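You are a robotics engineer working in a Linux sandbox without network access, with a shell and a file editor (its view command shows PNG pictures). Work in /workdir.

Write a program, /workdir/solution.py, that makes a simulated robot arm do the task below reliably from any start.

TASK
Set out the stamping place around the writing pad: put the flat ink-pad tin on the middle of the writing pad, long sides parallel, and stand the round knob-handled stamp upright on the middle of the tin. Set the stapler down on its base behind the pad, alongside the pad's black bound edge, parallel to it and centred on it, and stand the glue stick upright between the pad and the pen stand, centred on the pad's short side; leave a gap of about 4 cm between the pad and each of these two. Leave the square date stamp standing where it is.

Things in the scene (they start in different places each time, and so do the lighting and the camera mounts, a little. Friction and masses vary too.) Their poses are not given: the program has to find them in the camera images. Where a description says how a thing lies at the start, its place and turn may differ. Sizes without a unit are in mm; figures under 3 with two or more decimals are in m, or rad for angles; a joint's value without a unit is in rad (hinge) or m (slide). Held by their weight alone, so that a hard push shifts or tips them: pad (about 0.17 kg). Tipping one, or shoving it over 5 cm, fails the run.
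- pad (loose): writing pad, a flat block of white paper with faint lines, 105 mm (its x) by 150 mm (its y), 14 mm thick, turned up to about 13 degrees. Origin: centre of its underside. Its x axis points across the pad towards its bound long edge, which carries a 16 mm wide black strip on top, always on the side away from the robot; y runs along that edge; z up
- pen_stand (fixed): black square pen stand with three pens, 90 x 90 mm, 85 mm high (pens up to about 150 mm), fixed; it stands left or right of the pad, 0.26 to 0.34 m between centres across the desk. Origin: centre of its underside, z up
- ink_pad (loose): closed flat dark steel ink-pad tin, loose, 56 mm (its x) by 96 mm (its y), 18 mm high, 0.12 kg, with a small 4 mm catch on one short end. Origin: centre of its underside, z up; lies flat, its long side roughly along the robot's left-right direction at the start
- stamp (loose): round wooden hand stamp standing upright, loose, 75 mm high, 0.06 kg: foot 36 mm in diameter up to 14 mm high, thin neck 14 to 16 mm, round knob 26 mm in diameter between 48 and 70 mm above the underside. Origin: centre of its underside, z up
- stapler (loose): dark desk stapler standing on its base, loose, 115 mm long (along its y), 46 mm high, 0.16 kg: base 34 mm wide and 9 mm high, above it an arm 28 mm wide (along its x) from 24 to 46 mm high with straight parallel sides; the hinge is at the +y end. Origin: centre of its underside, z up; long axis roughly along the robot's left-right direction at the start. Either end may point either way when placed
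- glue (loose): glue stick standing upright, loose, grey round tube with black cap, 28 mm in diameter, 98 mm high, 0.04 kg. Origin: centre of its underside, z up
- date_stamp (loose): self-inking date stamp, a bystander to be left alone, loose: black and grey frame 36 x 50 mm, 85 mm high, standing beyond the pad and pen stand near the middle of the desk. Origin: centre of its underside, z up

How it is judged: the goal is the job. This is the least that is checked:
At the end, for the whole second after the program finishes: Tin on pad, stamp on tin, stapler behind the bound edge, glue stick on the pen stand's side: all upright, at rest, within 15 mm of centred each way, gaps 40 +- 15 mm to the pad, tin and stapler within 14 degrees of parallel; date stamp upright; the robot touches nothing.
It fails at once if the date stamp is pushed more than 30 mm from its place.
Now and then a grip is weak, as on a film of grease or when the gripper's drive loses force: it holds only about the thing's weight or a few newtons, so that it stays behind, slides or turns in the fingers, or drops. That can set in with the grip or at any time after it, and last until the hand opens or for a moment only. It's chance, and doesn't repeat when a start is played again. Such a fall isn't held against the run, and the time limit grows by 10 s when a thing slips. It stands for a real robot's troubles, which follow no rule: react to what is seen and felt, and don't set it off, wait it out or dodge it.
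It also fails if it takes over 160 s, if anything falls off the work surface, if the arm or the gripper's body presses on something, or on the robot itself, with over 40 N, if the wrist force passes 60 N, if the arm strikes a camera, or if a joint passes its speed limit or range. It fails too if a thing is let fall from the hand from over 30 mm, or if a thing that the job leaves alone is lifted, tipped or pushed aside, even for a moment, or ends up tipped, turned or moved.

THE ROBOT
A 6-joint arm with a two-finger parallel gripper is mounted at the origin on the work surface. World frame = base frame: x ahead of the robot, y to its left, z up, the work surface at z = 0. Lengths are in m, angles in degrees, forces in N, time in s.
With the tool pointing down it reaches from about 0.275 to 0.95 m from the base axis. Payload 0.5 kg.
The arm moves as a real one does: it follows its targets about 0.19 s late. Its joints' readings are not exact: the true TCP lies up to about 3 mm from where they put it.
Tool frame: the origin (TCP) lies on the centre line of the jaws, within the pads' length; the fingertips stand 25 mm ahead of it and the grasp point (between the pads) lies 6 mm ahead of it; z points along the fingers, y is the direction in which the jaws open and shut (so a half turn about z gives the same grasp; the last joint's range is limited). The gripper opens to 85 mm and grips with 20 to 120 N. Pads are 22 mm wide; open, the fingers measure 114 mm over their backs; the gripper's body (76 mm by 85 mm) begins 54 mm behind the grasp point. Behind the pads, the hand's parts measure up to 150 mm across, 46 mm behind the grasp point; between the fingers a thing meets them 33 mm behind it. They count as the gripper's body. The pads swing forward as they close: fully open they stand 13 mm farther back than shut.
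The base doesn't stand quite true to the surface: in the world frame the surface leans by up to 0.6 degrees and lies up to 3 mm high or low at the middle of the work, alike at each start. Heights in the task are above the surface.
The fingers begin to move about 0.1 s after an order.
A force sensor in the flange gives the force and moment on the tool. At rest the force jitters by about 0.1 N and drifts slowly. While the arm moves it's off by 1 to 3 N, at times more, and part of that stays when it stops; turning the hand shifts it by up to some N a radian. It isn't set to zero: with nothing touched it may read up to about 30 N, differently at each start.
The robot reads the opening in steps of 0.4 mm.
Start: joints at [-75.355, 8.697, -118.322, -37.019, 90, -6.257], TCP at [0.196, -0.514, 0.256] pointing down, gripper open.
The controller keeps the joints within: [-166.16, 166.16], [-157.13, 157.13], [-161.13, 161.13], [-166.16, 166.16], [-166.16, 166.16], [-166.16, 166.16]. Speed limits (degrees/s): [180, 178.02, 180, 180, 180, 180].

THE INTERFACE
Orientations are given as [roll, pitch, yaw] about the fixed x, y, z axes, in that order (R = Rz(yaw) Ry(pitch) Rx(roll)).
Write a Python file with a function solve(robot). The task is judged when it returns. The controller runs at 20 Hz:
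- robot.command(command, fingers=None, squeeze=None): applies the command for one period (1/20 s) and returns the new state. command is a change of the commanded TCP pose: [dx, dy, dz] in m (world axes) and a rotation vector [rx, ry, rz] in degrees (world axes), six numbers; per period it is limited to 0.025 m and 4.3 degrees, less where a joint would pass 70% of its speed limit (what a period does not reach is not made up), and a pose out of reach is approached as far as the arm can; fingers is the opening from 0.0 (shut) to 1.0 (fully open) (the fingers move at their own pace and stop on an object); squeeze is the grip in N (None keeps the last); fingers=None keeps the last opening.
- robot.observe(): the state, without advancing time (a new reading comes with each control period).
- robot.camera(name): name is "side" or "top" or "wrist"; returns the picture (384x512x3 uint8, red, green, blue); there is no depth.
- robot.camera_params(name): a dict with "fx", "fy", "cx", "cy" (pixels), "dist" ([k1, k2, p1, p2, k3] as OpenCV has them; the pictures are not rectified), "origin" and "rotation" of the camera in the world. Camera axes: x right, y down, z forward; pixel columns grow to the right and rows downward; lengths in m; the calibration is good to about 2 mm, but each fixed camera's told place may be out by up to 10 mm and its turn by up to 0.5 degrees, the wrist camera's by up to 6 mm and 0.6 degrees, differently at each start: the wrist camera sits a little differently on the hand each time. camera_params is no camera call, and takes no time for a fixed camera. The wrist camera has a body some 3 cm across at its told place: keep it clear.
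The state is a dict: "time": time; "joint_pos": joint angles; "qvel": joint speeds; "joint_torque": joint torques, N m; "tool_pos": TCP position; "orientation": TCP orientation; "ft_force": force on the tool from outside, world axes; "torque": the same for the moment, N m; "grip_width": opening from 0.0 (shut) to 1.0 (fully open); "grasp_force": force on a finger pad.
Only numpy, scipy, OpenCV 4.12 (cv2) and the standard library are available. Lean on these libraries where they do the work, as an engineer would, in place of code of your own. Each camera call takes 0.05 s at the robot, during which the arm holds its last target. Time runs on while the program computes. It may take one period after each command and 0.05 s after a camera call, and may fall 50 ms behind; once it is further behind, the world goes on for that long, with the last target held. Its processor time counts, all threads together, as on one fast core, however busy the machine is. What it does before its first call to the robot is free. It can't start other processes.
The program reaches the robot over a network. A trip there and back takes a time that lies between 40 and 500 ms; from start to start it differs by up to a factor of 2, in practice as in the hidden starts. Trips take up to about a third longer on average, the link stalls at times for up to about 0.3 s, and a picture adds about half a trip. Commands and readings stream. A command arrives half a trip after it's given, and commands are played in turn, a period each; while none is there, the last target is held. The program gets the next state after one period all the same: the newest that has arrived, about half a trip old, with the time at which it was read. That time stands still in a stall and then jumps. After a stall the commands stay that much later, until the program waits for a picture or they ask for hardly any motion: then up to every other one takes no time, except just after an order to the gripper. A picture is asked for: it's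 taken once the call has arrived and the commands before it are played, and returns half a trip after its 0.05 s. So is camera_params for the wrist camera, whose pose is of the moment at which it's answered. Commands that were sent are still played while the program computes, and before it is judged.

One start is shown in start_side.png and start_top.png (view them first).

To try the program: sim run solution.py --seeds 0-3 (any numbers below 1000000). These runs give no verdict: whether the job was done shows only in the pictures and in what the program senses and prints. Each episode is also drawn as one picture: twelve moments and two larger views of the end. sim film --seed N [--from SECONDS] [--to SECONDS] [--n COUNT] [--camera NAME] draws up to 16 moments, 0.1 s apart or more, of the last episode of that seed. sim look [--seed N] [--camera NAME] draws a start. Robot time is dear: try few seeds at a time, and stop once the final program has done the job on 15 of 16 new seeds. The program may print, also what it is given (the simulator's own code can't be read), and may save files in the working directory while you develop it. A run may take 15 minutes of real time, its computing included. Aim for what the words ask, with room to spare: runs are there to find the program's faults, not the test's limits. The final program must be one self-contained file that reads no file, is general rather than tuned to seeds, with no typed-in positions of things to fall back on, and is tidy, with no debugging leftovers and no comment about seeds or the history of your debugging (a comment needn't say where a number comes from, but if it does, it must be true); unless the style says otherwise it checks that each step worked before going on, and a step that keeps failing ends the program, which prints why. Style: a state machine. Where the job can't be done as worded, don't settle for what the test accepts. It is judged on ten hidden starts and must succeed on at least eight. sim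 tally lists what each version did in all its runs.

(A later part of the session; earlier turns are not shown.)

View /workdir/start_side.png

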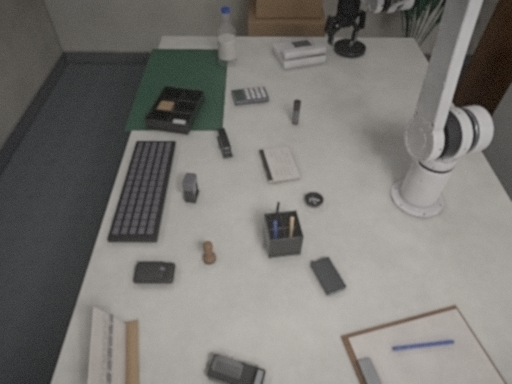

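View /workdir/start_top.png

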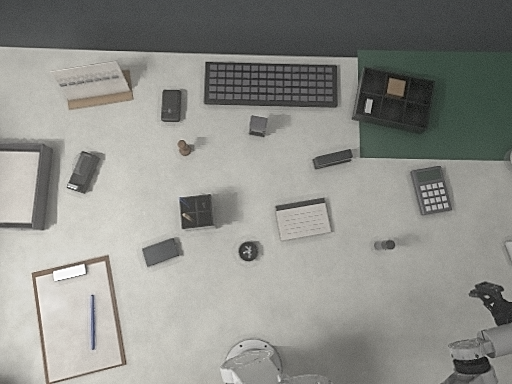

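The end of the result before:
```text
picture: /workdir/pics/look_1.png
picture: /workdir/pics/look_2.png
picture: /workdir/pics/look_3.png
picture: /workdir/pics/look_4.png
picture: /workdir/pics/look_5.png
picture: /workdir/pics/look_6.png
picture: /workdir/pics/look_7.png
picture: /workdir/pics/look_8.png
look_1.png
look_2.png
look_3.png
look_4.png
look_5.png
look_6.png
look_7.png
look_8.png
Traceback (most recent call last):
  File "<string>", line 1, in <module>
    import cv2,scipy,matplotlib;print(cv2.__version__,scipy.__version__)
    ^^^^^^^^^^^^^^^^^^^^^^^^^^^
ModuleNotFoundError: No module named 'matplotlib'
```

```bash
cd /workdir; python3 -c "
import cv2,numpy as np
I=[cv2.imread(f'pics/look_{i}.png') for i in range(1,9)]
print([i.shape for i in I])
cv2.imwrite('m.png',np.vstack([np.hstack(I[0:3]),np.hstack(I[3:6])]))
"
```

View /workdir/m.png

View /workdir/pics/look_7.png

```text
[(384, 512, 3), (384, 512, 3), (384, 512, 3), (384, 512, 3), (384, 512, 3), (384, 512, 3), (384, 512, 3), (384, 512, 3)]
```

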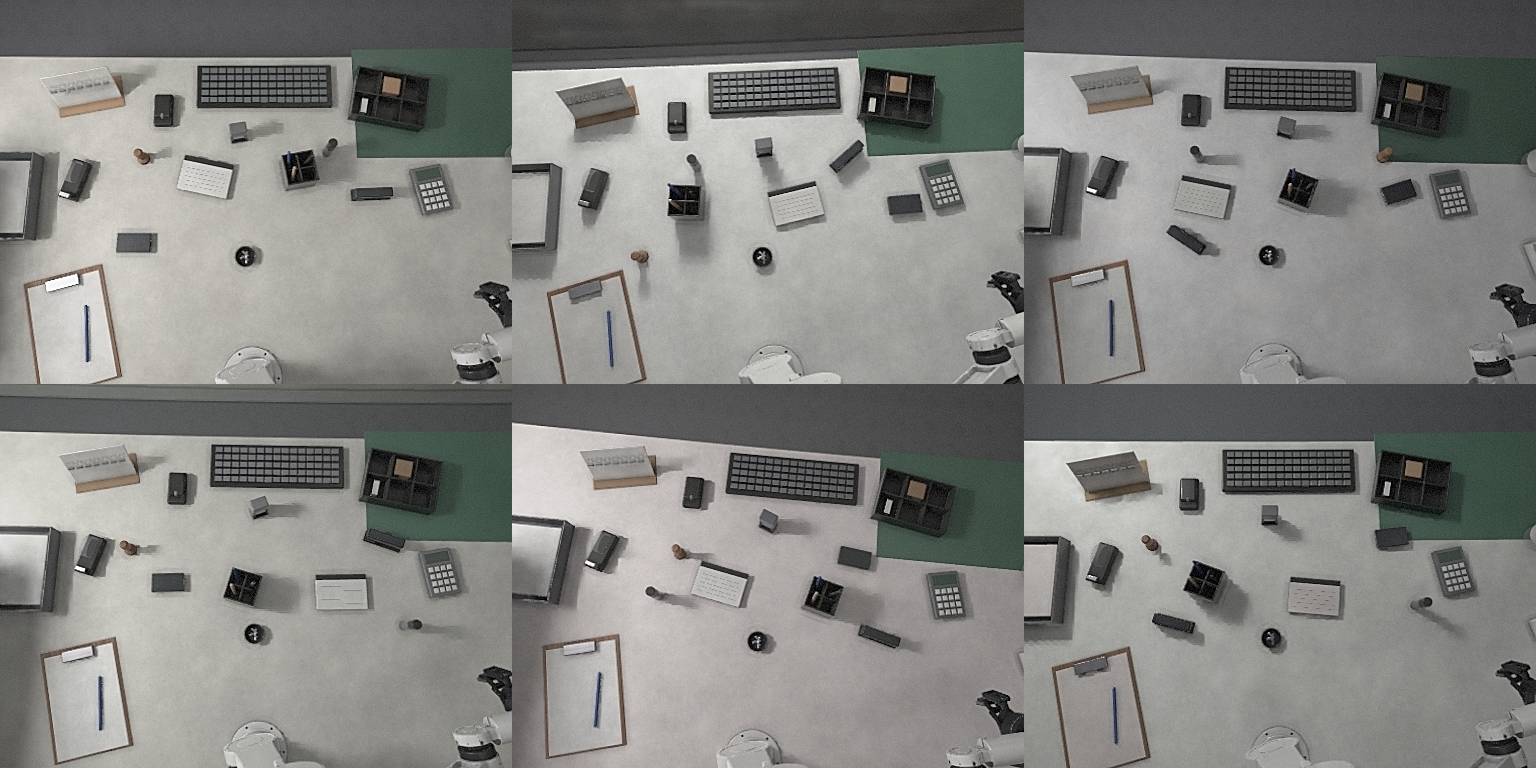

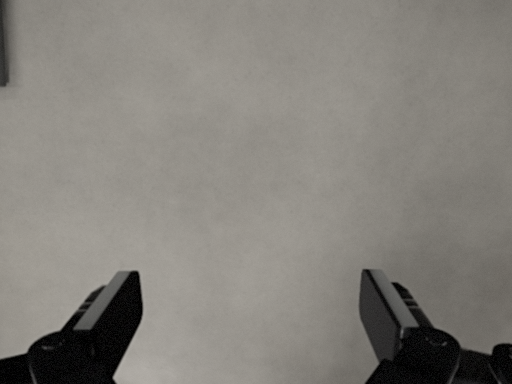

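```bash
cd /workdir; mkdir -p d; cat > probe.py <<'E'
import numpy as np, pickle, time
from scipy.spatial.transform import Rotation as Ro
def solve(robot):
    np.set_printoptions(precision=4,suppress=True)
    s=robot.observe(); print(s)
    out=[];log=[]
    def snap(n):
        im=robot.camera(n); p=robot.camera_params(n); st=robot.observe()
        out.append((n,im,p,st)); return p
    for n in ('top','side','wrist'): print(n,snap(n))
    p=np.array(s['tool_pos']); R=Ro.from_euler('xyz',s['orientation'],degrees=True)
    def go(q,yaw,f=None):
        nonlocal p,R
        R1=Ro.from_euler('xyz',[180,0,yaw],degrees=True)
        rv=(R1*R.inv()).as_rotvec(degrees=True); d=np.array(q)-p
        n=int(max(np.linalg.norm(d)/0.012,np.linalg.norm(rv)/2.5,6))
        u=np.linspace(0,1,n+1); u=u*u*(3-2*u)
        for k in np.diff(u): log.append(robot.command(np.r_[d*k,rv*k],fingers=f))
        for k in range(14): log.append(robot.command(np.zeros(6)))
        p=np.array(q);R=R1
        st=log[-1]; print(q,yaw,st['time'],np.array(st['tool_pos']),np.array(st['orientation']),np.array(st['joint_pos']),np.array(st['ft_force']),st['grip_width'])
    y0=s['orientation'][2]
    go([0.35,-0.35,0.28],y0+30); snap('wrist')
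    go([0.45,-0.15,0.28],y0+60); snap('wrist')
    go([0.45,0.15,0.28],y0+70); snap('wrist');snap('top');snap('side')
    go([0.45,0.15,0.28],y0+70,0.0); snap('wrist')
    go([0.45,0.15,0.28],y0+70,0.5); snap('wrist')
    go([0.45,0.15,0.20],y0+160,1.0); snap('wrist')
    pickle.dump((out,log),open(f'd/probe_{int(time.time()*1000)%10**8}.pk','wb'))
E
sim run probe.py --seeds 0; ls d
```

```text
seed 0: ran (13.09 s)
  peaks (forces smoothed over 0.04 s; joint_speed as a share of its limit): {'wrist_N': 1.1, 'joint_speed': 0.39}
  printed:
    {'time': 0.0, 'joint_pos': array([ -75.3559,    8.7173, -118.3658,  -36.9756,   90.0001,   -6.2573]), 'qvel': array([ 0.0252, -0.013 , -0.0628,  0.085 , -0.0444, -0.0129]), 'joint_torque': array([  0.1074, -16.3342,   9.7882,  -2.061 ,   0.0004,   0.0069]), 'tool_pos': array([ 0.1961, -0.5133,  0.2556]), 'orientation': array([-179.9882,    0.1068,  -69.0986]), 'ft_force': array([ 2.6629,  4.9078, -8.2072]), 'torque': array([ 0.1623, -0.0137,  0.0453]), 'grasp_force': 0.0, 'grip_width': 1.0004683840749413}
    top {'fx': 392.39572978380426, 'fy': 392.39572978380426, 'cx': 249.95457168686968, 'cy': 189.64841625009117, 'dist': array([0.0325, 0.    , 0.    , 0.    , 0.    ]), 'origin': array([0.3173, 0.0058, 1.1593]), 'rotation': array([-169.6785,    0.0727,  -90.5806])}
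    side {'fx': 380.6098450624091, 'fy': 380.6098450624091, 'cx': 251.68069656536088, 'cy': 190.27041276325915, 'dist': array([-0.0034,  0.    ,  0.    ,  0.    ,  0.    ]), 'origin': array([0.549 , 0.758 , 0.8882]), 'rotation': array([-138.872 ,   -1.5496,  179.5194])}
    wrist {'fx': 368.31974252260835, 'fy': 368.31974252260835, 'cx': 264.31698434735733, 'cy': 194.31987404656198, 'dist': array([0.0229, 0.    , 0.    , 0.    , 0.    ]), 'origin': array([ 0.2165, -0.5862,  0.3745]), 'rotation': array([ 162.7625,   -0.0799, -159.0822])}
    [0.35, -0.35, 0.28] -39.09860019030397 2.075 [ 0.3499 -0.3508  0.2805] [179.9805  -0.0866 -39.1476] [ -52.0295   -0.3408 -124.1144  -33.8624   90.0003  -12.8819] [-0.1957  4.7599 -8.7798] 1.0004683840749413
    [0.45, -0.15, 0.28] -9.09860019030397 3.8917 [ 0.4497 -0.1506  0.2805] [-179.9949   -0.061    -9.1437] [ -25.7935   -3.2053 -126.849   -33.7008   90.0223  -16.6497] [-3.18    3.0688 -8.677 ] 1.0004683840749413
    [0.45, 0.15, 0.28] 0.9013998096960307 6.0583 [0.4501 0.1493 0.2807] [-179.996    -0.1001    0.8699] [  11.0894   -3.238  -126.865   -33.7262   89.9862   10.2194] [-3.4163  2.1448 -8.3617] 1.0004683840749413
    [0.45, 0.15, 0.28] 0.9013998096960307 7.5667 [0.4501 0.1495 0.2807] [179.9897  -0.1093   0.9016] [  11.1271   -3.2156 -126.8463  -33.7364   89.9704   10.2256] [-3.5134  2.1545 -8.2955] 0.0
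    [0.45, 0.15, 0.28] 0.9013998096960307 8.7833 [0.4501 0.1495 0.2807] [179.9898  -0.1102   0.9014] [  11.1267   -3.2157 -126.8454  -33.7363   89.9705   10.2252] [-3.4322  2.3467 -8.4923] 0.5002341920374707
    [0.45, 0.15, 0.2] 90.90139980969603 11.5083 [0.4503 0.15   0.201 ] [179.9448  -0.0971  90.9417] [  11.1273    5.7108 -132.4095  -48.1917   90.0858  -79.8143] [-1.5425 -5.7753 -8.5407] 1.0004683840749413
seed 0 drawn, picture: /workdir/pics/film_1_0.png
1 run
probe_18563582.pk
```

```bash
cd /workdir; python3 -c "
import cv2,numpy as np,pickle,glob
from scipy.spatial.transform import Rotation as Ro
np.set_printoptions(precision=4,suppress=True)
o,log=pickle.load(open(glob.glob('d/probe*')[0],'rb'))
I=[x[1][:,:,::-1] for x in o][2:]
cv2.imwrite('m.png',np.vstack([np.hstack(I[0:3]),np.hstack(I[3:6]),np.hstack(I[6:9])]))
for n,im,p,s in o:
  if n=='wrist':
    R=Ro.from_euler('xyz',s['orientation'],degrees=True)
    print(s['time'],R.inv().apply(p['origin']-s['tool_pos']),(R.inv()*Ro.from_euler('xyz',p['rotation'],degrees=True)).as_euler('xyz',degrees=True))
for s in log[:45]: print(round(s['time'],3),s['tool_pos'],s['ft_force'])
for s in log[110:160]: print(round(s['time'],3),s['tool_pos'],s['ft_force'],s['grip_width'],s['grasp_force'])
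"
```

View /workdir/m.png

View /workdir/pics/film_1_0.png

```text
0.475 [ 0.0751  0.0069 -0.119 ] [-17.1304   0.0919  89.9834]
2.2917 [ 0.0751  0.0069 -0.119 ] [-17.1297   0.0922  89.9839]
4.1083 [ 0.0751  0.0069 -0.119 ] [-17.1303   0.0917  89.9832]
6.275 [ 0.0751  0.0069 -0.119 ] [-17.13     0.0917  89.9828]
7.7833 [ 0.0751  0.0069 -0.119 ] [-17.1298   0.0917  89.9839]
9.0083 [ 0.0751  0.0069 -0.119 ] [-17.1306   0.0919  89.9838]
11.7583 [ 0.0751  0.0069 -0.119 ] [-17.1301   0.092   89.9836]
0.525 [ 0.1961 -0.5133  0.2556] [ 2.625   4.9094 -8.3728]
0.575 [ 0.1961 -0.5133  0.2556] [ 2.7011  5.0083 -8.4353]
0.625 [ 0.1961 -0.5133  0.2556] [ 2.5287  4.947  -8.2764]
0.675 [ 0.1961 -0.5133  0.2556] [ 1.8618  4.8322 -8.304 ]
0.725 [ 0.1972 -0.5128  0.2562] [ 1.4222  3.6878 -8.5543]
0.775 [ 0.2001 -0.5104  0.2571] [ 0.4637  4.2462 -7.6892]
0.825 [ 0.2048 -0.5058  0.258 ] [ 0.5818  3.6888 -8.1854]
0.875 [ 0.2115 -0.4989  0.2591] [ 1.3265  4.1148 -9.1166]
0.925 [ 0.2196 -0.4902  0.2603] [ 1.2458  3.9526 -9.771 ]
0.975 [ 0.2291 -0.4803  0.262 ] [-0.2239  4.0124 -9.0006]
1.025 [ 0.2397 -0.4693  0.2638] [ 3.5549  5.7263 -8.4459]
1.075 [ 0.2512 -0.4575  0.2658] [ 0.8572  6.2579 -8.0487]
1.125 [ 0.2633 -0.4449  0.2678] [ 0.8281  5.7349 -8.3616]
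1.175 [ 0.2755 -0.4321  0.2699] [ 1.1201  3.8607 -8.2829]
1.225 [ 0.2877 -0.4193  0.2719] [ 1.2741  5.2054 -8.3821]
1.275 [ 0.2995 -0.4068  0.2738] [-0.2097  5.0137 -8.2853]
1.325 [ 0.3106 -0.3949  0.2757] [-0.7097  5.391  -8.7569]
1.375 [ 0.3207 -0.3841  0.2773] [ 0.367   6.8873 -9.6754]
1.425 [ 0.3295 -0.3746  0.2787] [ 0.6001  5.057  -9.9317]
1.475 [ 0.3366 -0.3667  0.2799] [ 0.3745  5.7198 -8.0147]
1.525 [ 0.3419 -0.3608  0.2807] [-0.3704  5.99   -7.7451]
1.575 [ 0.3454 -0.3569  0.2811] [-0.3536  5.6459 -8.2621]
1.625 [ 0.3474 -0.3544  0.2812] [ 0.0367  5.5138 -7.5833]
1.675 [ 0.3485 -0.353   0.281 ] [-0.4492  4.8614 -8.4665]
1.725 [ 0.349  -0.3522  0.2808] [-0.3801  5.1689 -8.7094]
1.775 [ 0.3493 -0.3517  0.2807] [-0.4646  5.3064 -8.5233]
1.825 [ 0.3495 -0.3514  0.2806] [-0.288   4.6917 -8.3445]
1.875 [ 0.3496 -0.3513  0.2806] [-0.5447  4.7435 -8.4703]
1.925 [ 0.3497 -0.3511  0.2805] [ 0.0819  4.8397 -8.6625]
1.975 [ 0.3497 -0.351   0.2805] [-0.3406  4.526  -8.5272]
2.025 [ 0.3498 -0.3509  0.2805] [-0.4228  5.0312 -8.6419]
2.075 [ 0.3499 -0.3508  0.2805] [-0.1957  4.7599 -8.7798]
2.342 [ 0.35   -0.3506  0.2808] [-0.4087  4.964  -8.6397]
2.392 [ 0.3501 -0.3505  0.2808] [-0.4263  4.8021 -9.0476]
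2.442 [ 0.3501 -0.3505  0.2808] [-0.764   4.9626 -8.8   ]
2.492 [ 0.3505 -0.3499  0.2808] [-1.0966  4.0959 -9.0074]
2.542 [ 0.3514 -0.3481  0.2807] [-1.9461  3.7242 -8.3402]
2.592 [ 0.3533 -0.3444  0.2806] [-1.6998  3.6589 -8.3385]
2.642 [ 0.3564 -0.3384  0.2805] [-1.0776  3.6279 -8.675 ]
2.692 [ 0.3605 -0.3301  0.2805] [-1.8192  3.7314 -8.6862]
2.742 [ 0.3658 -0.3199  0.2805] [ -0.7481   5.1839 -10.1193]
2.792 [ 0.372  -0.3079  0.2806] [-0.8187  4.2634 -9.5168]
2.842 [ 0.3789 -0.2944  0.2807] [-1.6751  3.4838 -8.1177]
2.892 [ 0.3863 -0.2798  0.2809] [-1.7061  2.1521 -7.4336]
2.942 [ 0.3941 -0.2645  0.281 ] [-0.4693  4.9189 -8.5896]
6.967 [0.4501 0.1495 0.2807] [-3.7926  2.0879 -8.4922] 0.6336299765807961 0.0
7.017 [0.4501 0.1495 0.2807] [-3.6119  2.2459 -8.4827] 0.5460889929742389 0.0
7.067 [0.4501 0.1495 0.2807] [-3.5048  2.1819 -8.3915] 0.4543793911007025 0.0
7.117 [0.4501 0.1495 0.2807] [-3.4825  2.1266 -8.4587] 0.36266978922716625 0.0
7.167 [0.4501 0.1495 0.2807] [-3.524   2.2365 -8.3893] 0.266791569086651 0.0
7.217 [0.4501 0.1495 0.2807] [-3.6605  2.1344 -8.5062] 0.17508196721311475 0.0
7.267 [0.4501 0.1495 0.2807] [-3.8687  2.2403 -8.5483] 0.08337236533957845 0.0
7.317 [0.4501 0.1495 0.2807] [-3.5856  2.1455 -8.483 ] 0.008337236533957845 0.0
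7.367 [0.4501 0.1495 0.2807] [-3.6385  2.3872 -8.5689] 0.0 0.0
7.417 [0.4501 0.1495 0.2807] [-3.7384  2.2724 -8.6513] 0.0 0.0
7.467 [0.4501 0.1495 0.2807] [-3.5292  1.9707 -8.3747] 0.0 0.0
7.517 [0.4501 0.1495 0.2807] [-3.4857  2.1317 -8.4519] 0.0 0.0
7.567 [0.4501 0.1495 0.2807] [-3.5134  2.1545 -8.2955] 0.0 0.0
7.833 [0.4501 0.1495 0.2807] [-3.6843  2.1851 -8.222 ] 0.0 0.0
7.883 [0.4501 0.1495 0.2807] [-3.5661  1.8323 -8.3674] 0.0 0.0
7.933 [0.4501 0.1495 0.2807] [-3.2951  2.261  -8.5358] 0.0 0.0
7.983 [0.4501 0.1495 0.2807] [-3.3645  2.1746 -8.6429] 0.041686182669789226 0.0
8.033 [0.4501 0.1495 0.2807] [-3.693   2.0339 -8.4476] 0.12505854800936766 0.0
8.083 [0.4501 0.1495 0.2807] [-3.3266  2.2089 -8.4663] 0.21259953161592504 0.0
8.133 [0.4501 0.1495 0.2807] [-3.3101  2.1527 -8.7435] 0.3001405152224824 0.0
8.183 [0.4501 0.1495 0.2807] [-3.4303  2.0816 -8.3635] 0.3876814988290398 0.0
8.233 [0.4501 0.1495 0.2807] [-3.3408  2.2724 -8.274 ] 0.4752224824355971 0.0
8.283 [0.4501 0.1495 0.2807] [-3.6154  2.196  -8.5604] 0.5002341920374707 0.0
8.333 [0.4501 0.1495 0.2807] [-3.3844  1.8925 -8.5623] 0.5002341920374707 0.0
8.383 [0.4501 0.1495 0.2807] [-3.5995  2.4128 -8.4574] 0.5002341920374707 0.0
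8.433 [0.4501 0.1495 0.2807] [-3.5886  2.0578 -8.3806] 0.5002341920374707 0.0
8.483 [0.4501 0.1495 0.2807] [-3.438   2.2181 -8.3738] 0.5002341920374707 0.0
8.533 [0.4501 0.1495 0.2807] [-3.5516  2.3531 -8.3116] 0.5002341920374707 0.0
8.583 [0.4501 0.1495 0.2807] [-3.4813  2.4791 -8.43  ] 0.5002341920374707 0.0
8.633 [0.4501 0.1495 0.2807] [-3.4129  2.1824 -8.6598] 0.5002341920374707 0.0
8.683 [0.4501 0.1495 0.2807] [-3.5966  2.2385 -8.4965] 0.5002341920374707 0.0
8.733 [0.4501 0.1495 0.2807] [-3.299   2.196  -8.3273] 0.5002341920374707 0.0
8.783 [0.4501 0.1495 0.2807] [-3.4322  2.3467 -8.4923] 0.5002341920374707 0.0
9.058 [0.4501 0.1495 0.2807] [-3.513   2.3273 -8.4336] 0.5002341920374707 0.0
9.108 [0.4501 0.1495 0.2807] [-3.6103  2.1022 -8.3289] 0.5002341920374707 0.0
9.158 [0.4501 0.1495 0.2807] [-3.3953  2.2583 -8.3794] 0.5002341920374707 0.0
9.208 [0.4501 0.1495 0.2807] [-3.8011  1.9056 -8.5236] 0.5419203747072598 0.0
9.258 [0.4503 0.1496 0.2807] [-3.7326  2.03   -8.0978] 0.6252927400468383 0.0
9.308 [0.4506 0.1496 0.2806] [-3.6796  1.5527 -8.3859] 0.7128337236533957 0.0
9.358 [0.451  0.1497 0.2804] [-3.4219  2.5147 -8.344 ] 0.7962060889929742 0.0
9.408 [0.4515 0.1498 0.2802] [-4.269   1.8454 -7.5004] 0.8754098360655737 0.0
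9.45 [0.4521 0.1499 0.2799] [-3.8822  1.8668 -7.8433] 0.9379391100702574 0.0
9.45 [0.4521 0.1499 0.2799] [-3.8822  1.8668 -7.8433] 0.9379391100702574 0.0
9.558 [0.4532 0.1502 0.2778] [-3.4972  1.5106 -8.1189] 1.0004683840749413 0.0
9.608 [0.4532 0.1501 0.2759] [-2.7484  0.8158 -6.8896] 1.0004683840749413 0.0
9.658 [0.4531 0.1501 0.274 ] [-3.4477  0.1734 -7.6015] 1.0004683840749413 0.0
9.708 [0.4531 0.1501 0.272 ] [-4.4366  0.8558 -8.6339] 1.0004683840749413 0.0
9.758 [0.4532 0.1501 0.2699] [-3.7078  0.5776 -7.805 ] 1.0004683840749413 0.0
9.808 [0.4532 0.1502 0.2674] [-4.3782  0.1294 -7.9835] 1.0004683840749413 0.0
9.858 [0.4532 0.1502 0.2648] [-5.1339 -0.1533 -8.0536] 1.0004683840749413 0.0
```

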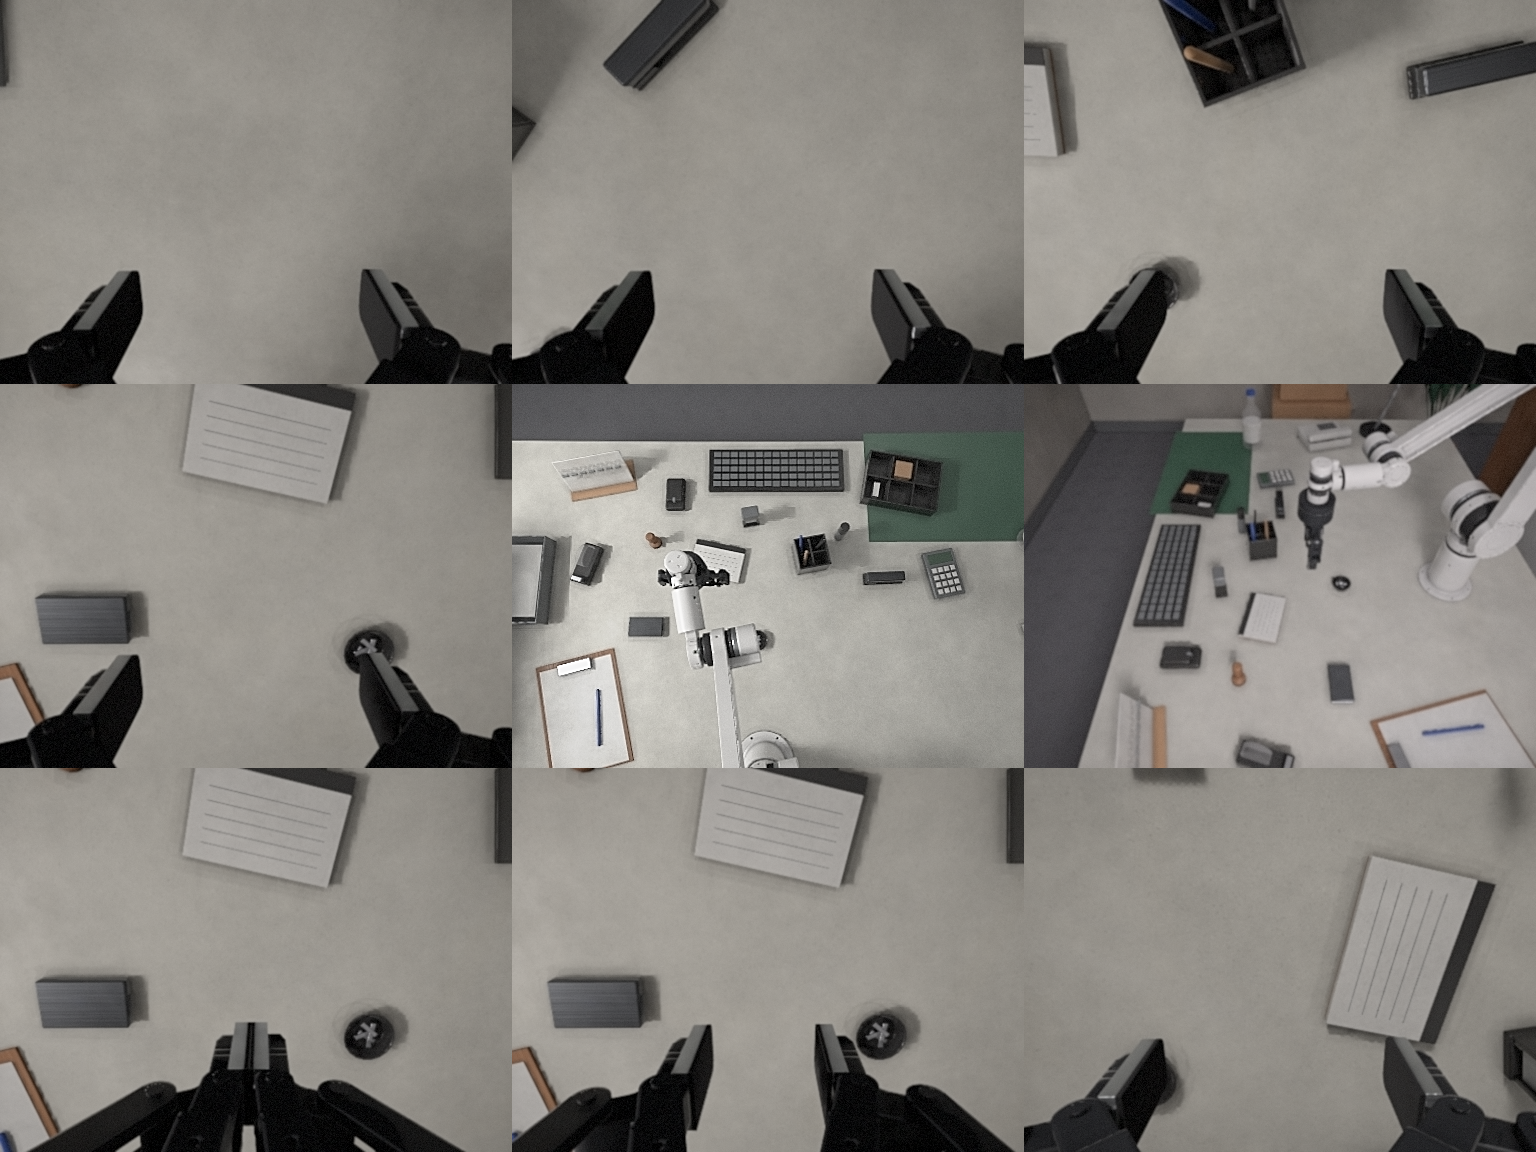

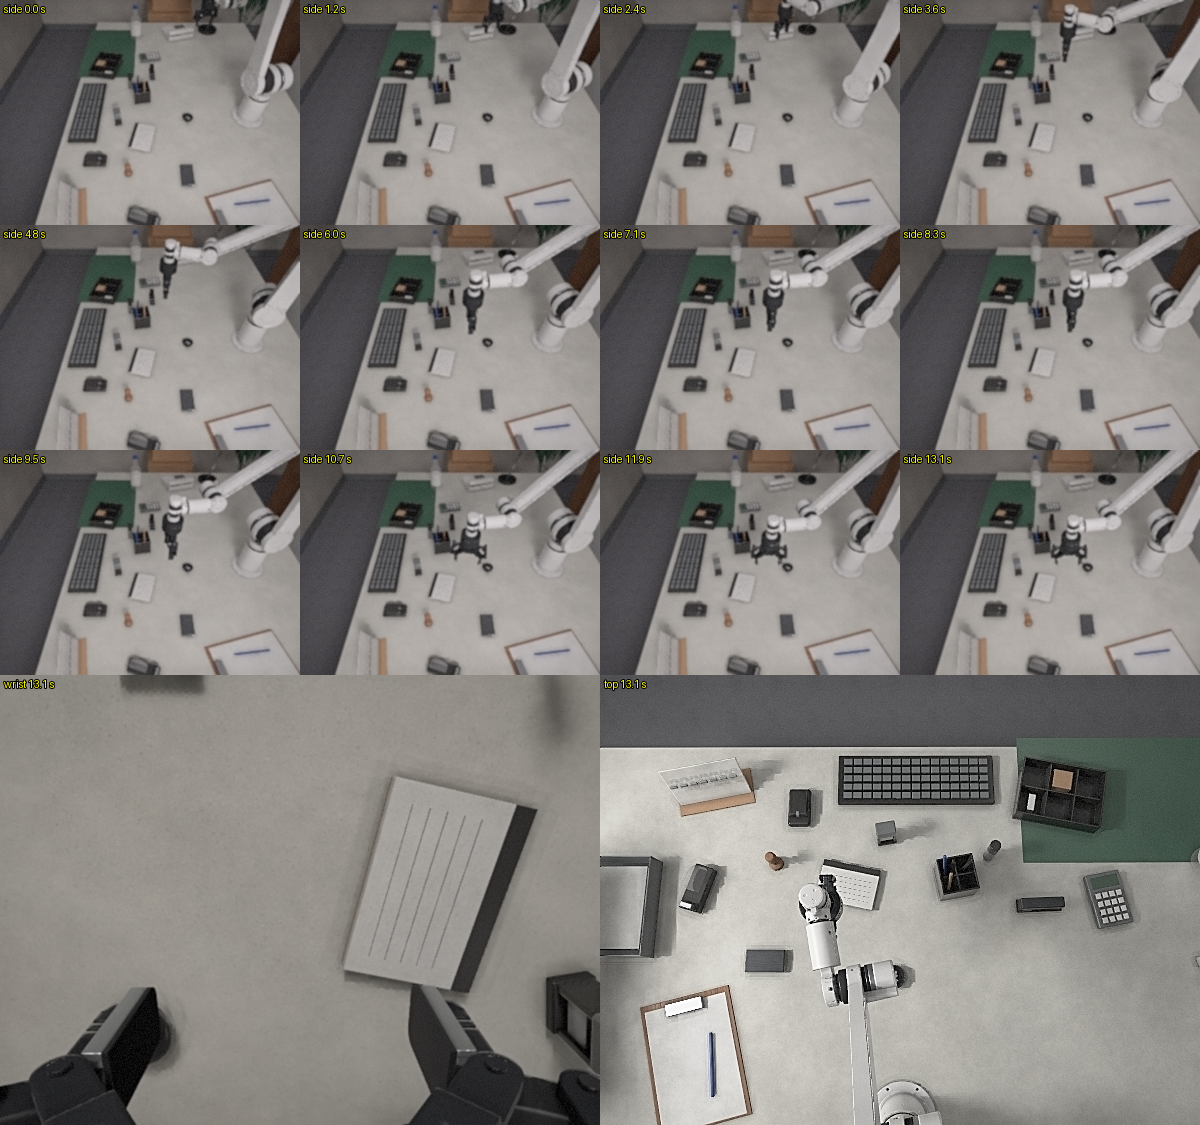

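```bash
cd /workdir; cat > snap.py <<'E'
import pickle, time
def solve(robot):
    out={n:(robot.camera(n),robot.camera_params(n)) for n in ('top','side')}
    k=int(out['top'][1]['fx']*1000)
    print(k,robot.observe()['time'],out['top'][1]['origin'],out['side'][1]['origin'])
    pickle.dump(out,open(f'd/snap_{k}.pk','wb'))
E
sim run snap.py --seeds 0-15 | grep -v -e peaks -e printed -e drawn
```

```text
seed 0: ran (1.6 s)
    392395 0.2667 [0.31725432 0.00579758 1.15925068] [0.54904135 0.75796089 0.88817351]
seed 1: ran (1.59 s)
    392395 0.2667 [0.29497367 0.01783055 1.17738149] [0.54886255 0.77183298 0.90311316]
seed 2: ran (1.55 s)
    392395 0.225 [0.3100028  0.03284619 1.1870577 ] [0.54645796 0.77816659 0.92561884]
seed 3: ran (1.62 s)
    392395 0.2917 [0.32256692 0.016297   1.18695836] [0.52852452 0.78564224 0.89102858]
seed 4: ran (1.54 s)
    392395 0.2167 [0.29686547 0.00414247 1.17896642] [0.5644502  0.74327267 0.91754049]
seed 5: ran (1.57 s)
    392395 0.25 [0.30691238 0.02839443 1.16778443] [0.52976128 0.76810857 0.91095087]
seed 6: ran (1.53 s)
    392395 0.2083 [0.33235924 0.00338107 1.17274232] [0.54770927 0.76223161 0.90461071]
seed 7: ran (1.62 s)
    392395 0.2917 [0.29062119 0.00633057 1.16244273] [0.52984134 0.75586652 0.91122903]
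seed 8: ran (1.66 s)
    392395 0.3167 [0.32890621 0.02308306 1.17629979] [0.56292157 0.75728601 0.9294492 ]
seed 9: ran (1.55 s)
    392395 0.225 [0.31001203 0.01804383 1.1839021 ] [0.56161542 0.77571684 0.9094431 ]
seed 10: ran (1.53 s)
    392395 0.2167 [0.33426492 0.00439182 1.18806769] [0.56617849 0.78013808 0.92972345]
seed 11: ran (1.63 s)
    392395 0.3 [0.3019472  0.00826793 1.18948134] [0.55765559 0.75536791 0.93499728]
seed 12: ran (1.63 s)
    392395 0.3 [0.31446797 0.02365555 1.17072153] [0.53098616 0.77904439 0.92393864]
seed 13: ran (1.56 s)
    392395 0.2333 [0.33137311 0.01504479 1.18695009] [0.53588854 0.76439118 0.92258359]
seed 14: ran (1.57 s)
    392395 0.25 [0.32761262 0.01962934 1.17662033] [0.53990167 0.75495608 0.90678946]
seed 15: ran (1.57 s)
    392395 0.25 [0.30674338 0.01994704 1.18557461] [0.54383861 0.77168575 0.91929811]
16 run
```

```bash
cd /workdir; rm d/snap*; sed -i "s/k=int(out.*/k=int(time.time()*1000)/; s/int(time.time()\*1000)/int(out['top'][1]['origin'][0]*1e7)/" snap.py; sim run snap.py --seeds 0-15 | grep -v -e peaks -e printed -e drawn > log.txt; awk '/^seed/{s=$2; sub(":","",s)} /^    /{print "mv d/snap_"$1".pk d/s"s".pk"}' log.txt | sh; ls d
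cat > mont.py <<'E'
import cv2,numpy as np
def mont(I,c,f='m.png'):
    I=list(I)
    while len(I)%c: I.append(np.zeros_like(I[0]))
    cv2.imwrite(f,np.vstack([np.hstack(I[i:i+c]) for i in range(0,len(I),c)])[:,:,::-1])
E
python3 -c "
from mont import *;import pickle
D=[pickle.load(open(f'd/s{i}.pk','rb')) for i in range(16)]
mont([cv2.resize(d['top'][0][70:310,40:480],None,fx=1.5,fy=1.5,interpolation=cv2.INTER_CUBIC) for d in D[4:]],3)
mont([cv2.resize(d['side'][0][50:350,100:400],None,fx=1.6,fy=1.6,interpolation=cv2.INTER_CUBIC) for d in D[4:]],4,'m2.png')
"
```

View /workdir/m.png

View /workdir/m2.png

```text
probe_18563582.pk
s0.pk
s1.pk
s10.pk
s11.pk
s12.pk
s13.pk
s14.pk
s15.pk
s2.pk
s3.pk
s4.pk
s5.pk
s6.pk
s7.pk
s8.pk
s9.pk
```

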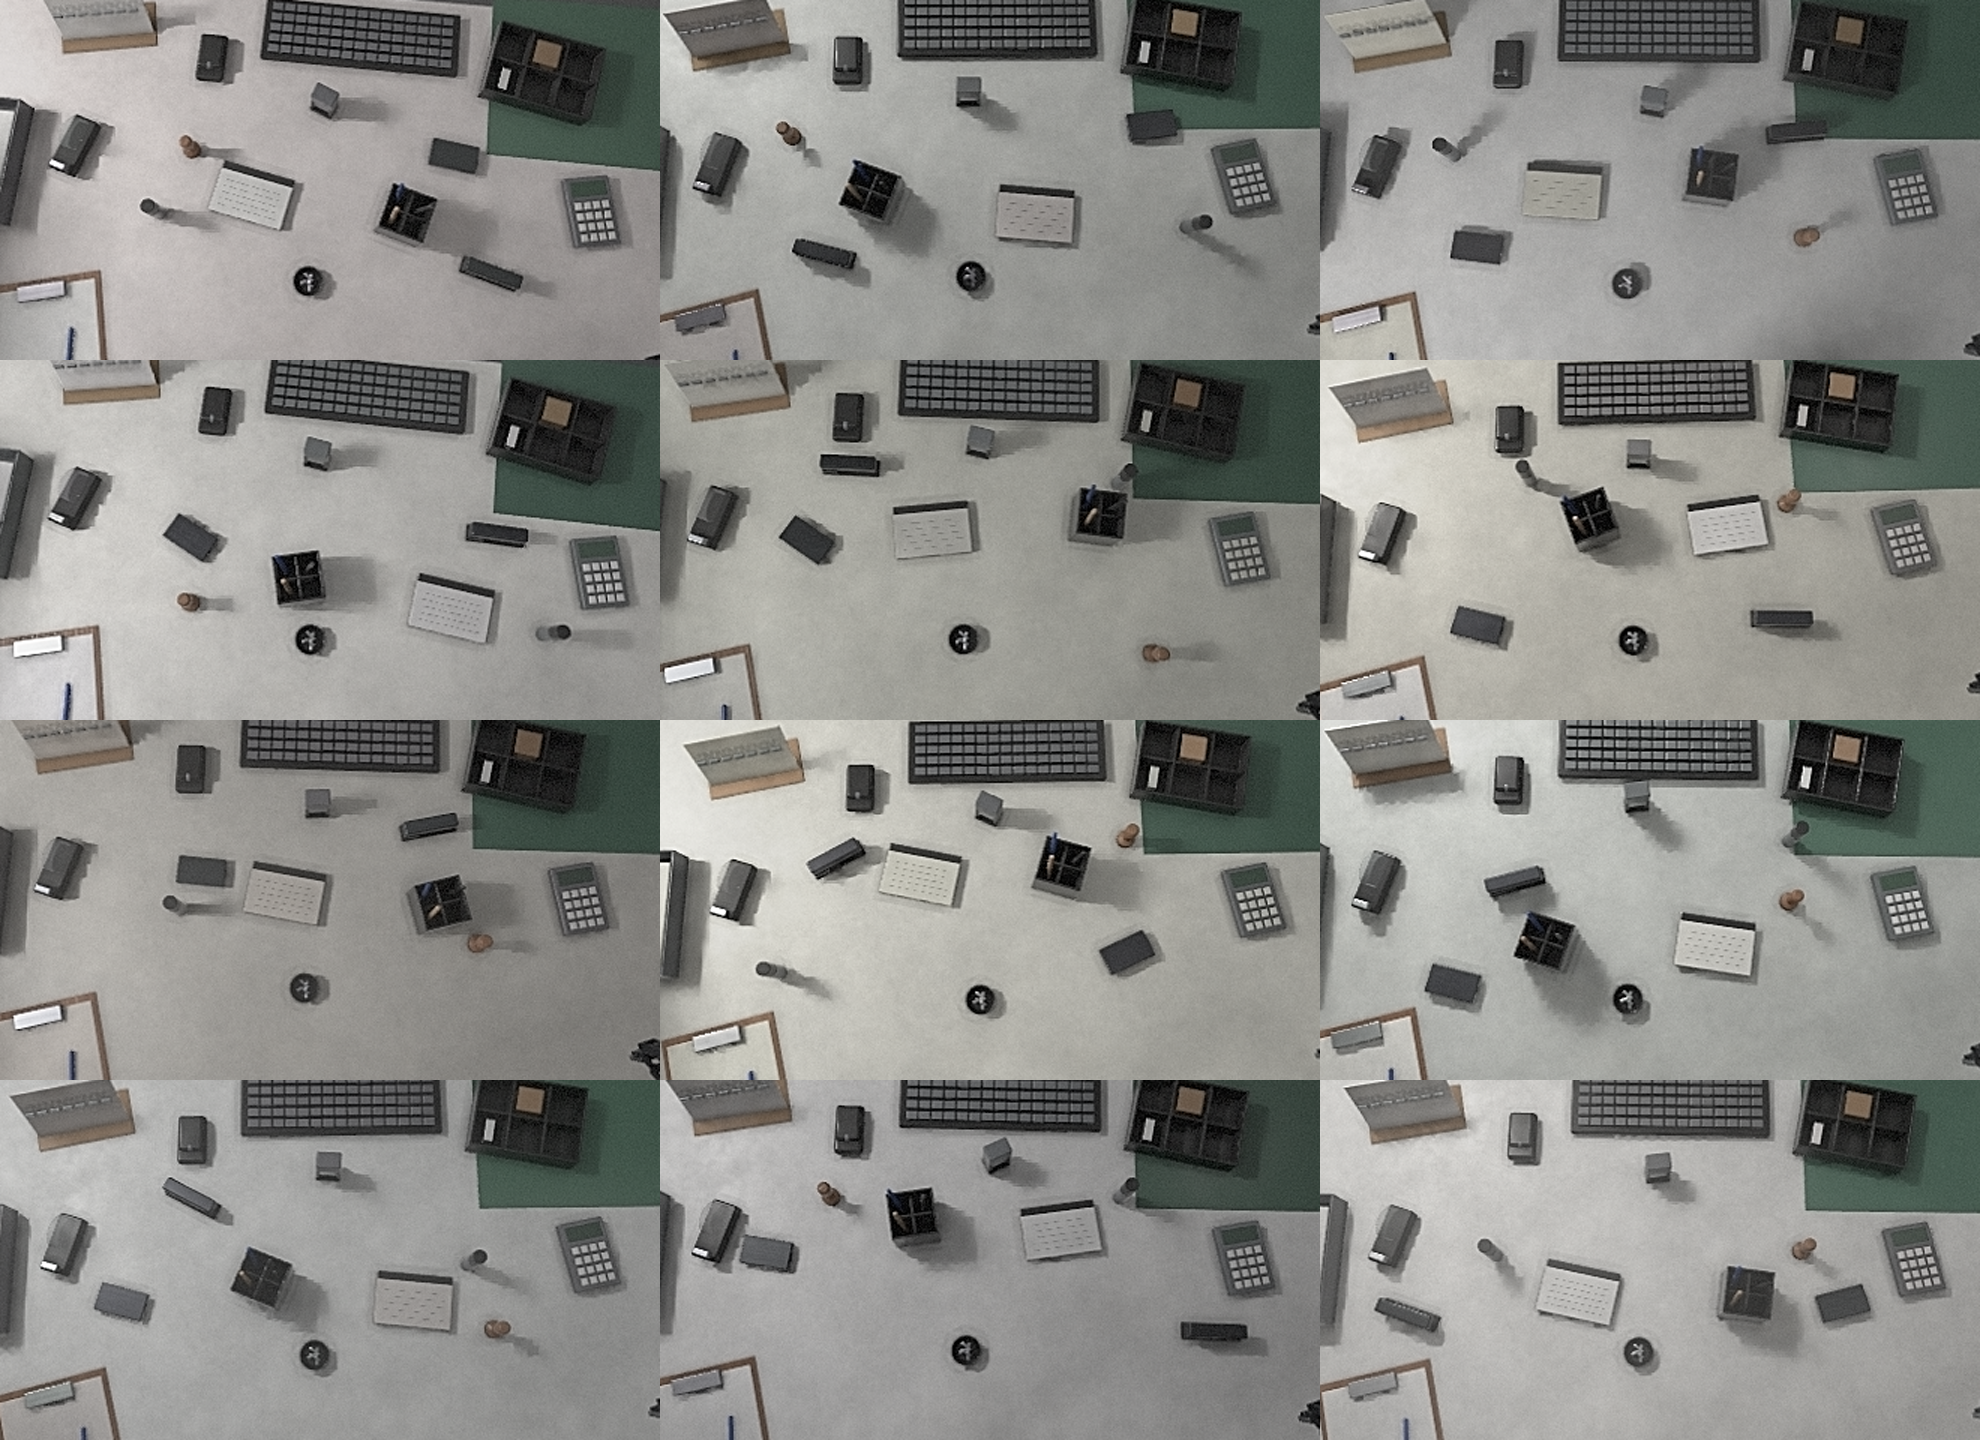

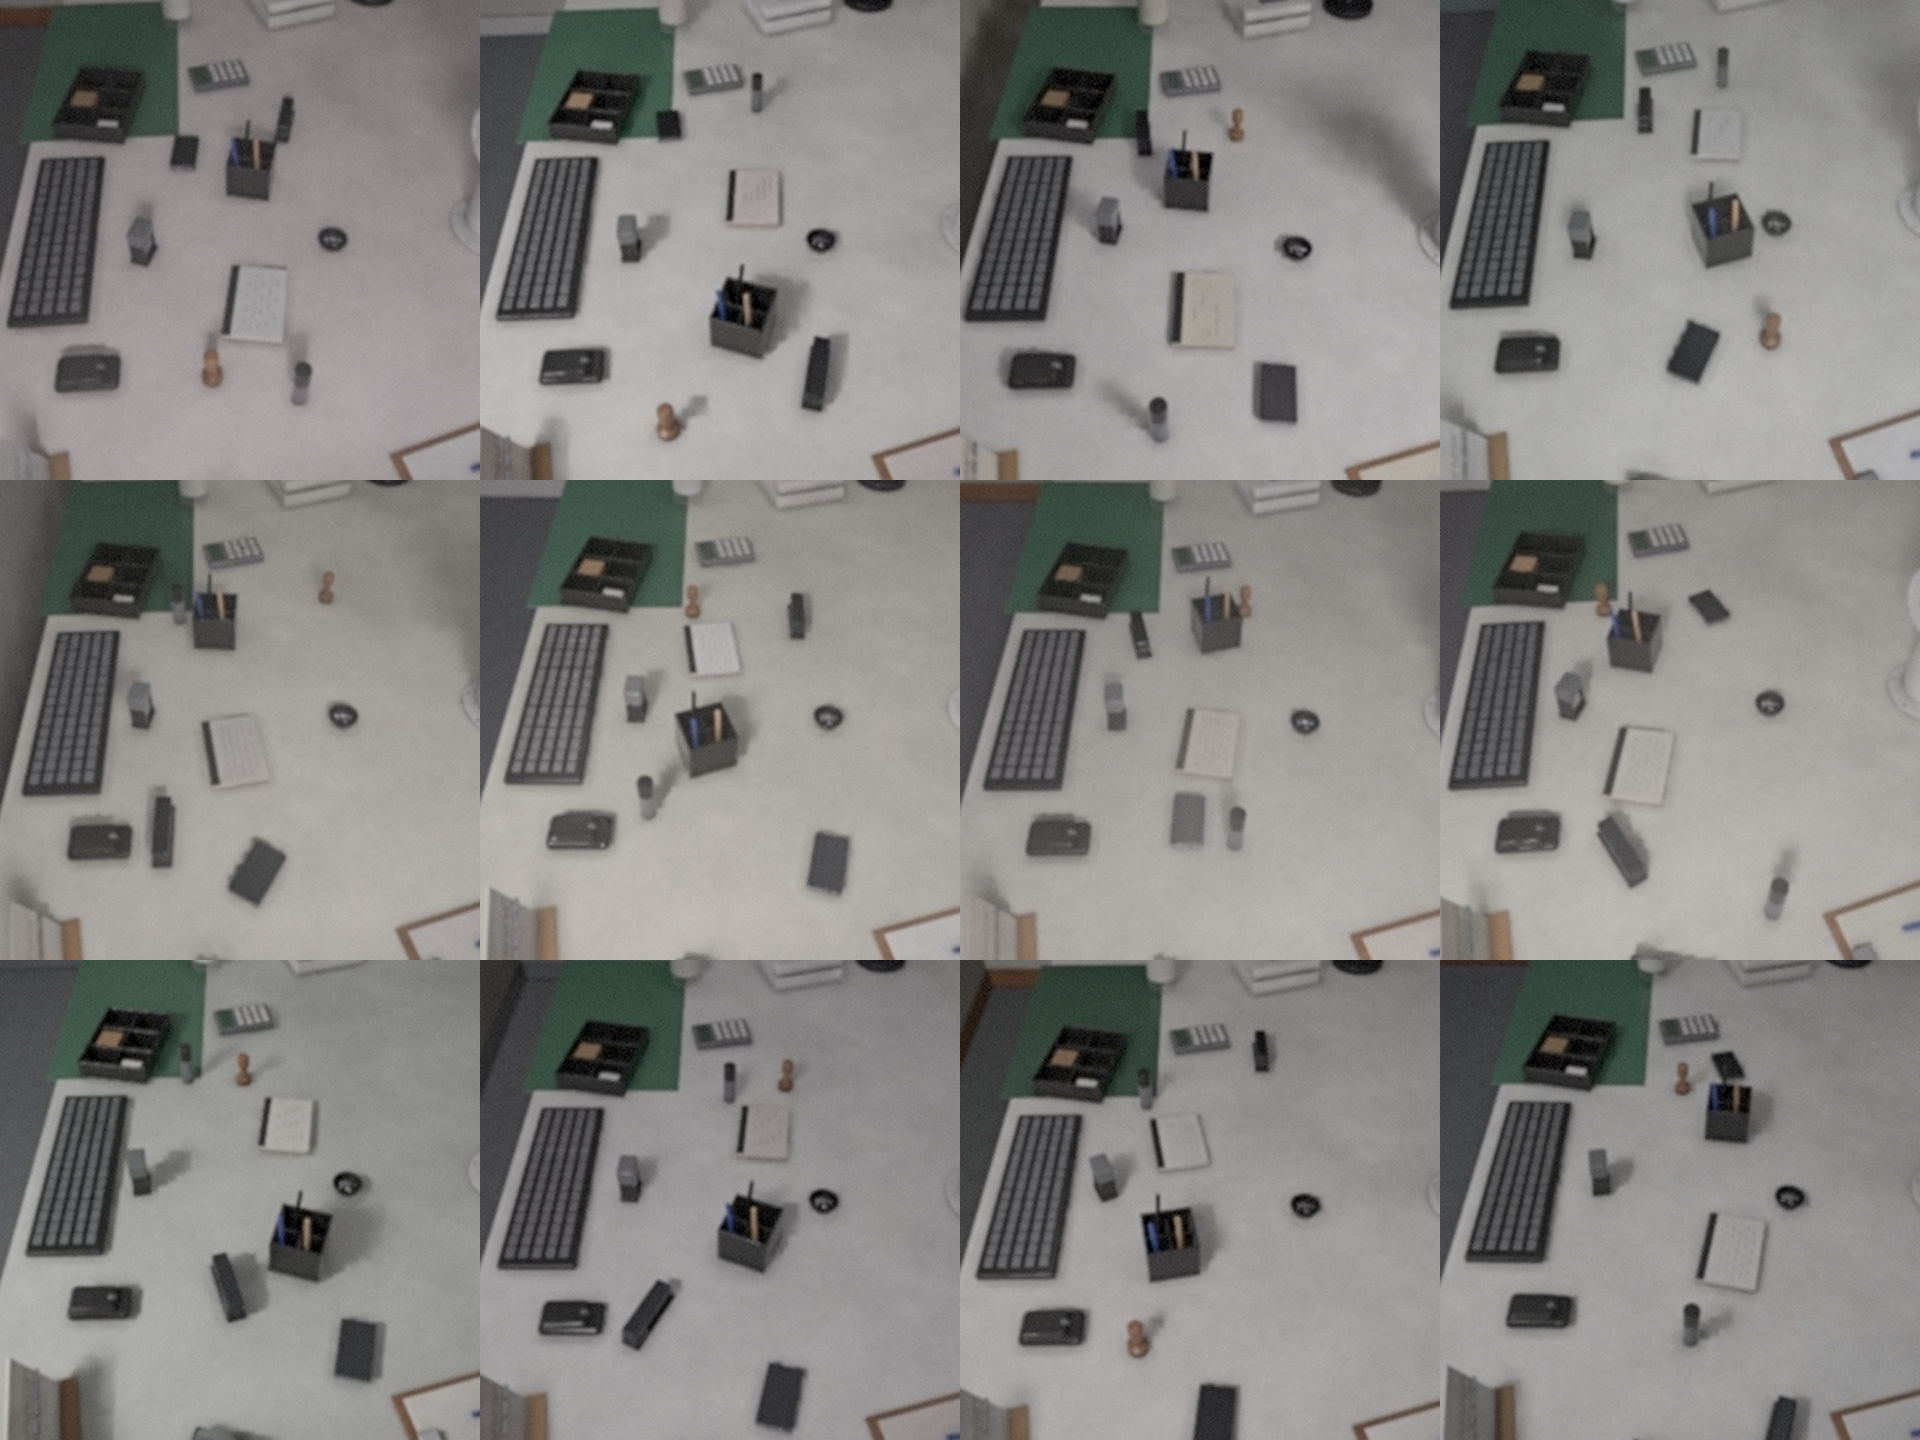

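```bash
cd /workdir; cat > t.py <<'E'
from mont import *;import pickle,glob
D=[pickle.load(open(f'd/s{i}.pk','rb')) for i in range(16)]
o,log=pickle.load(open(glob.glob('d/probe*')[0],'rb'))
def F(im):
    f=im.astype(np.float32); lum=f.mean(2)
    neutral=(np.ptp(f,axis=2)<0.2*lum)
    lv=np.percentile(lum[neutral],70)
    w=np.median(f[neutral&(lum>0.85*lv)],axis=0); f=f/w; lum=f.mean(2)
    c=cv2.GaussianBlur(f[...,1]-f[...,0],(0,0),0.8)
    g=np.sign(c)*np.maximum(abs(c)-0.02,0)
    return np.dstack([np.clip((lum+2.5*g)*190,0,255).astype(np.uint8)]*3)
I=[F(D[i][c][0]) for c in('top','side') for i in (5,10,12,13)]+[F(o[i][1]) for i in (3,4,5,10)]
mont(I,4)
E
python3 t.py
```

View /workdir/m.png

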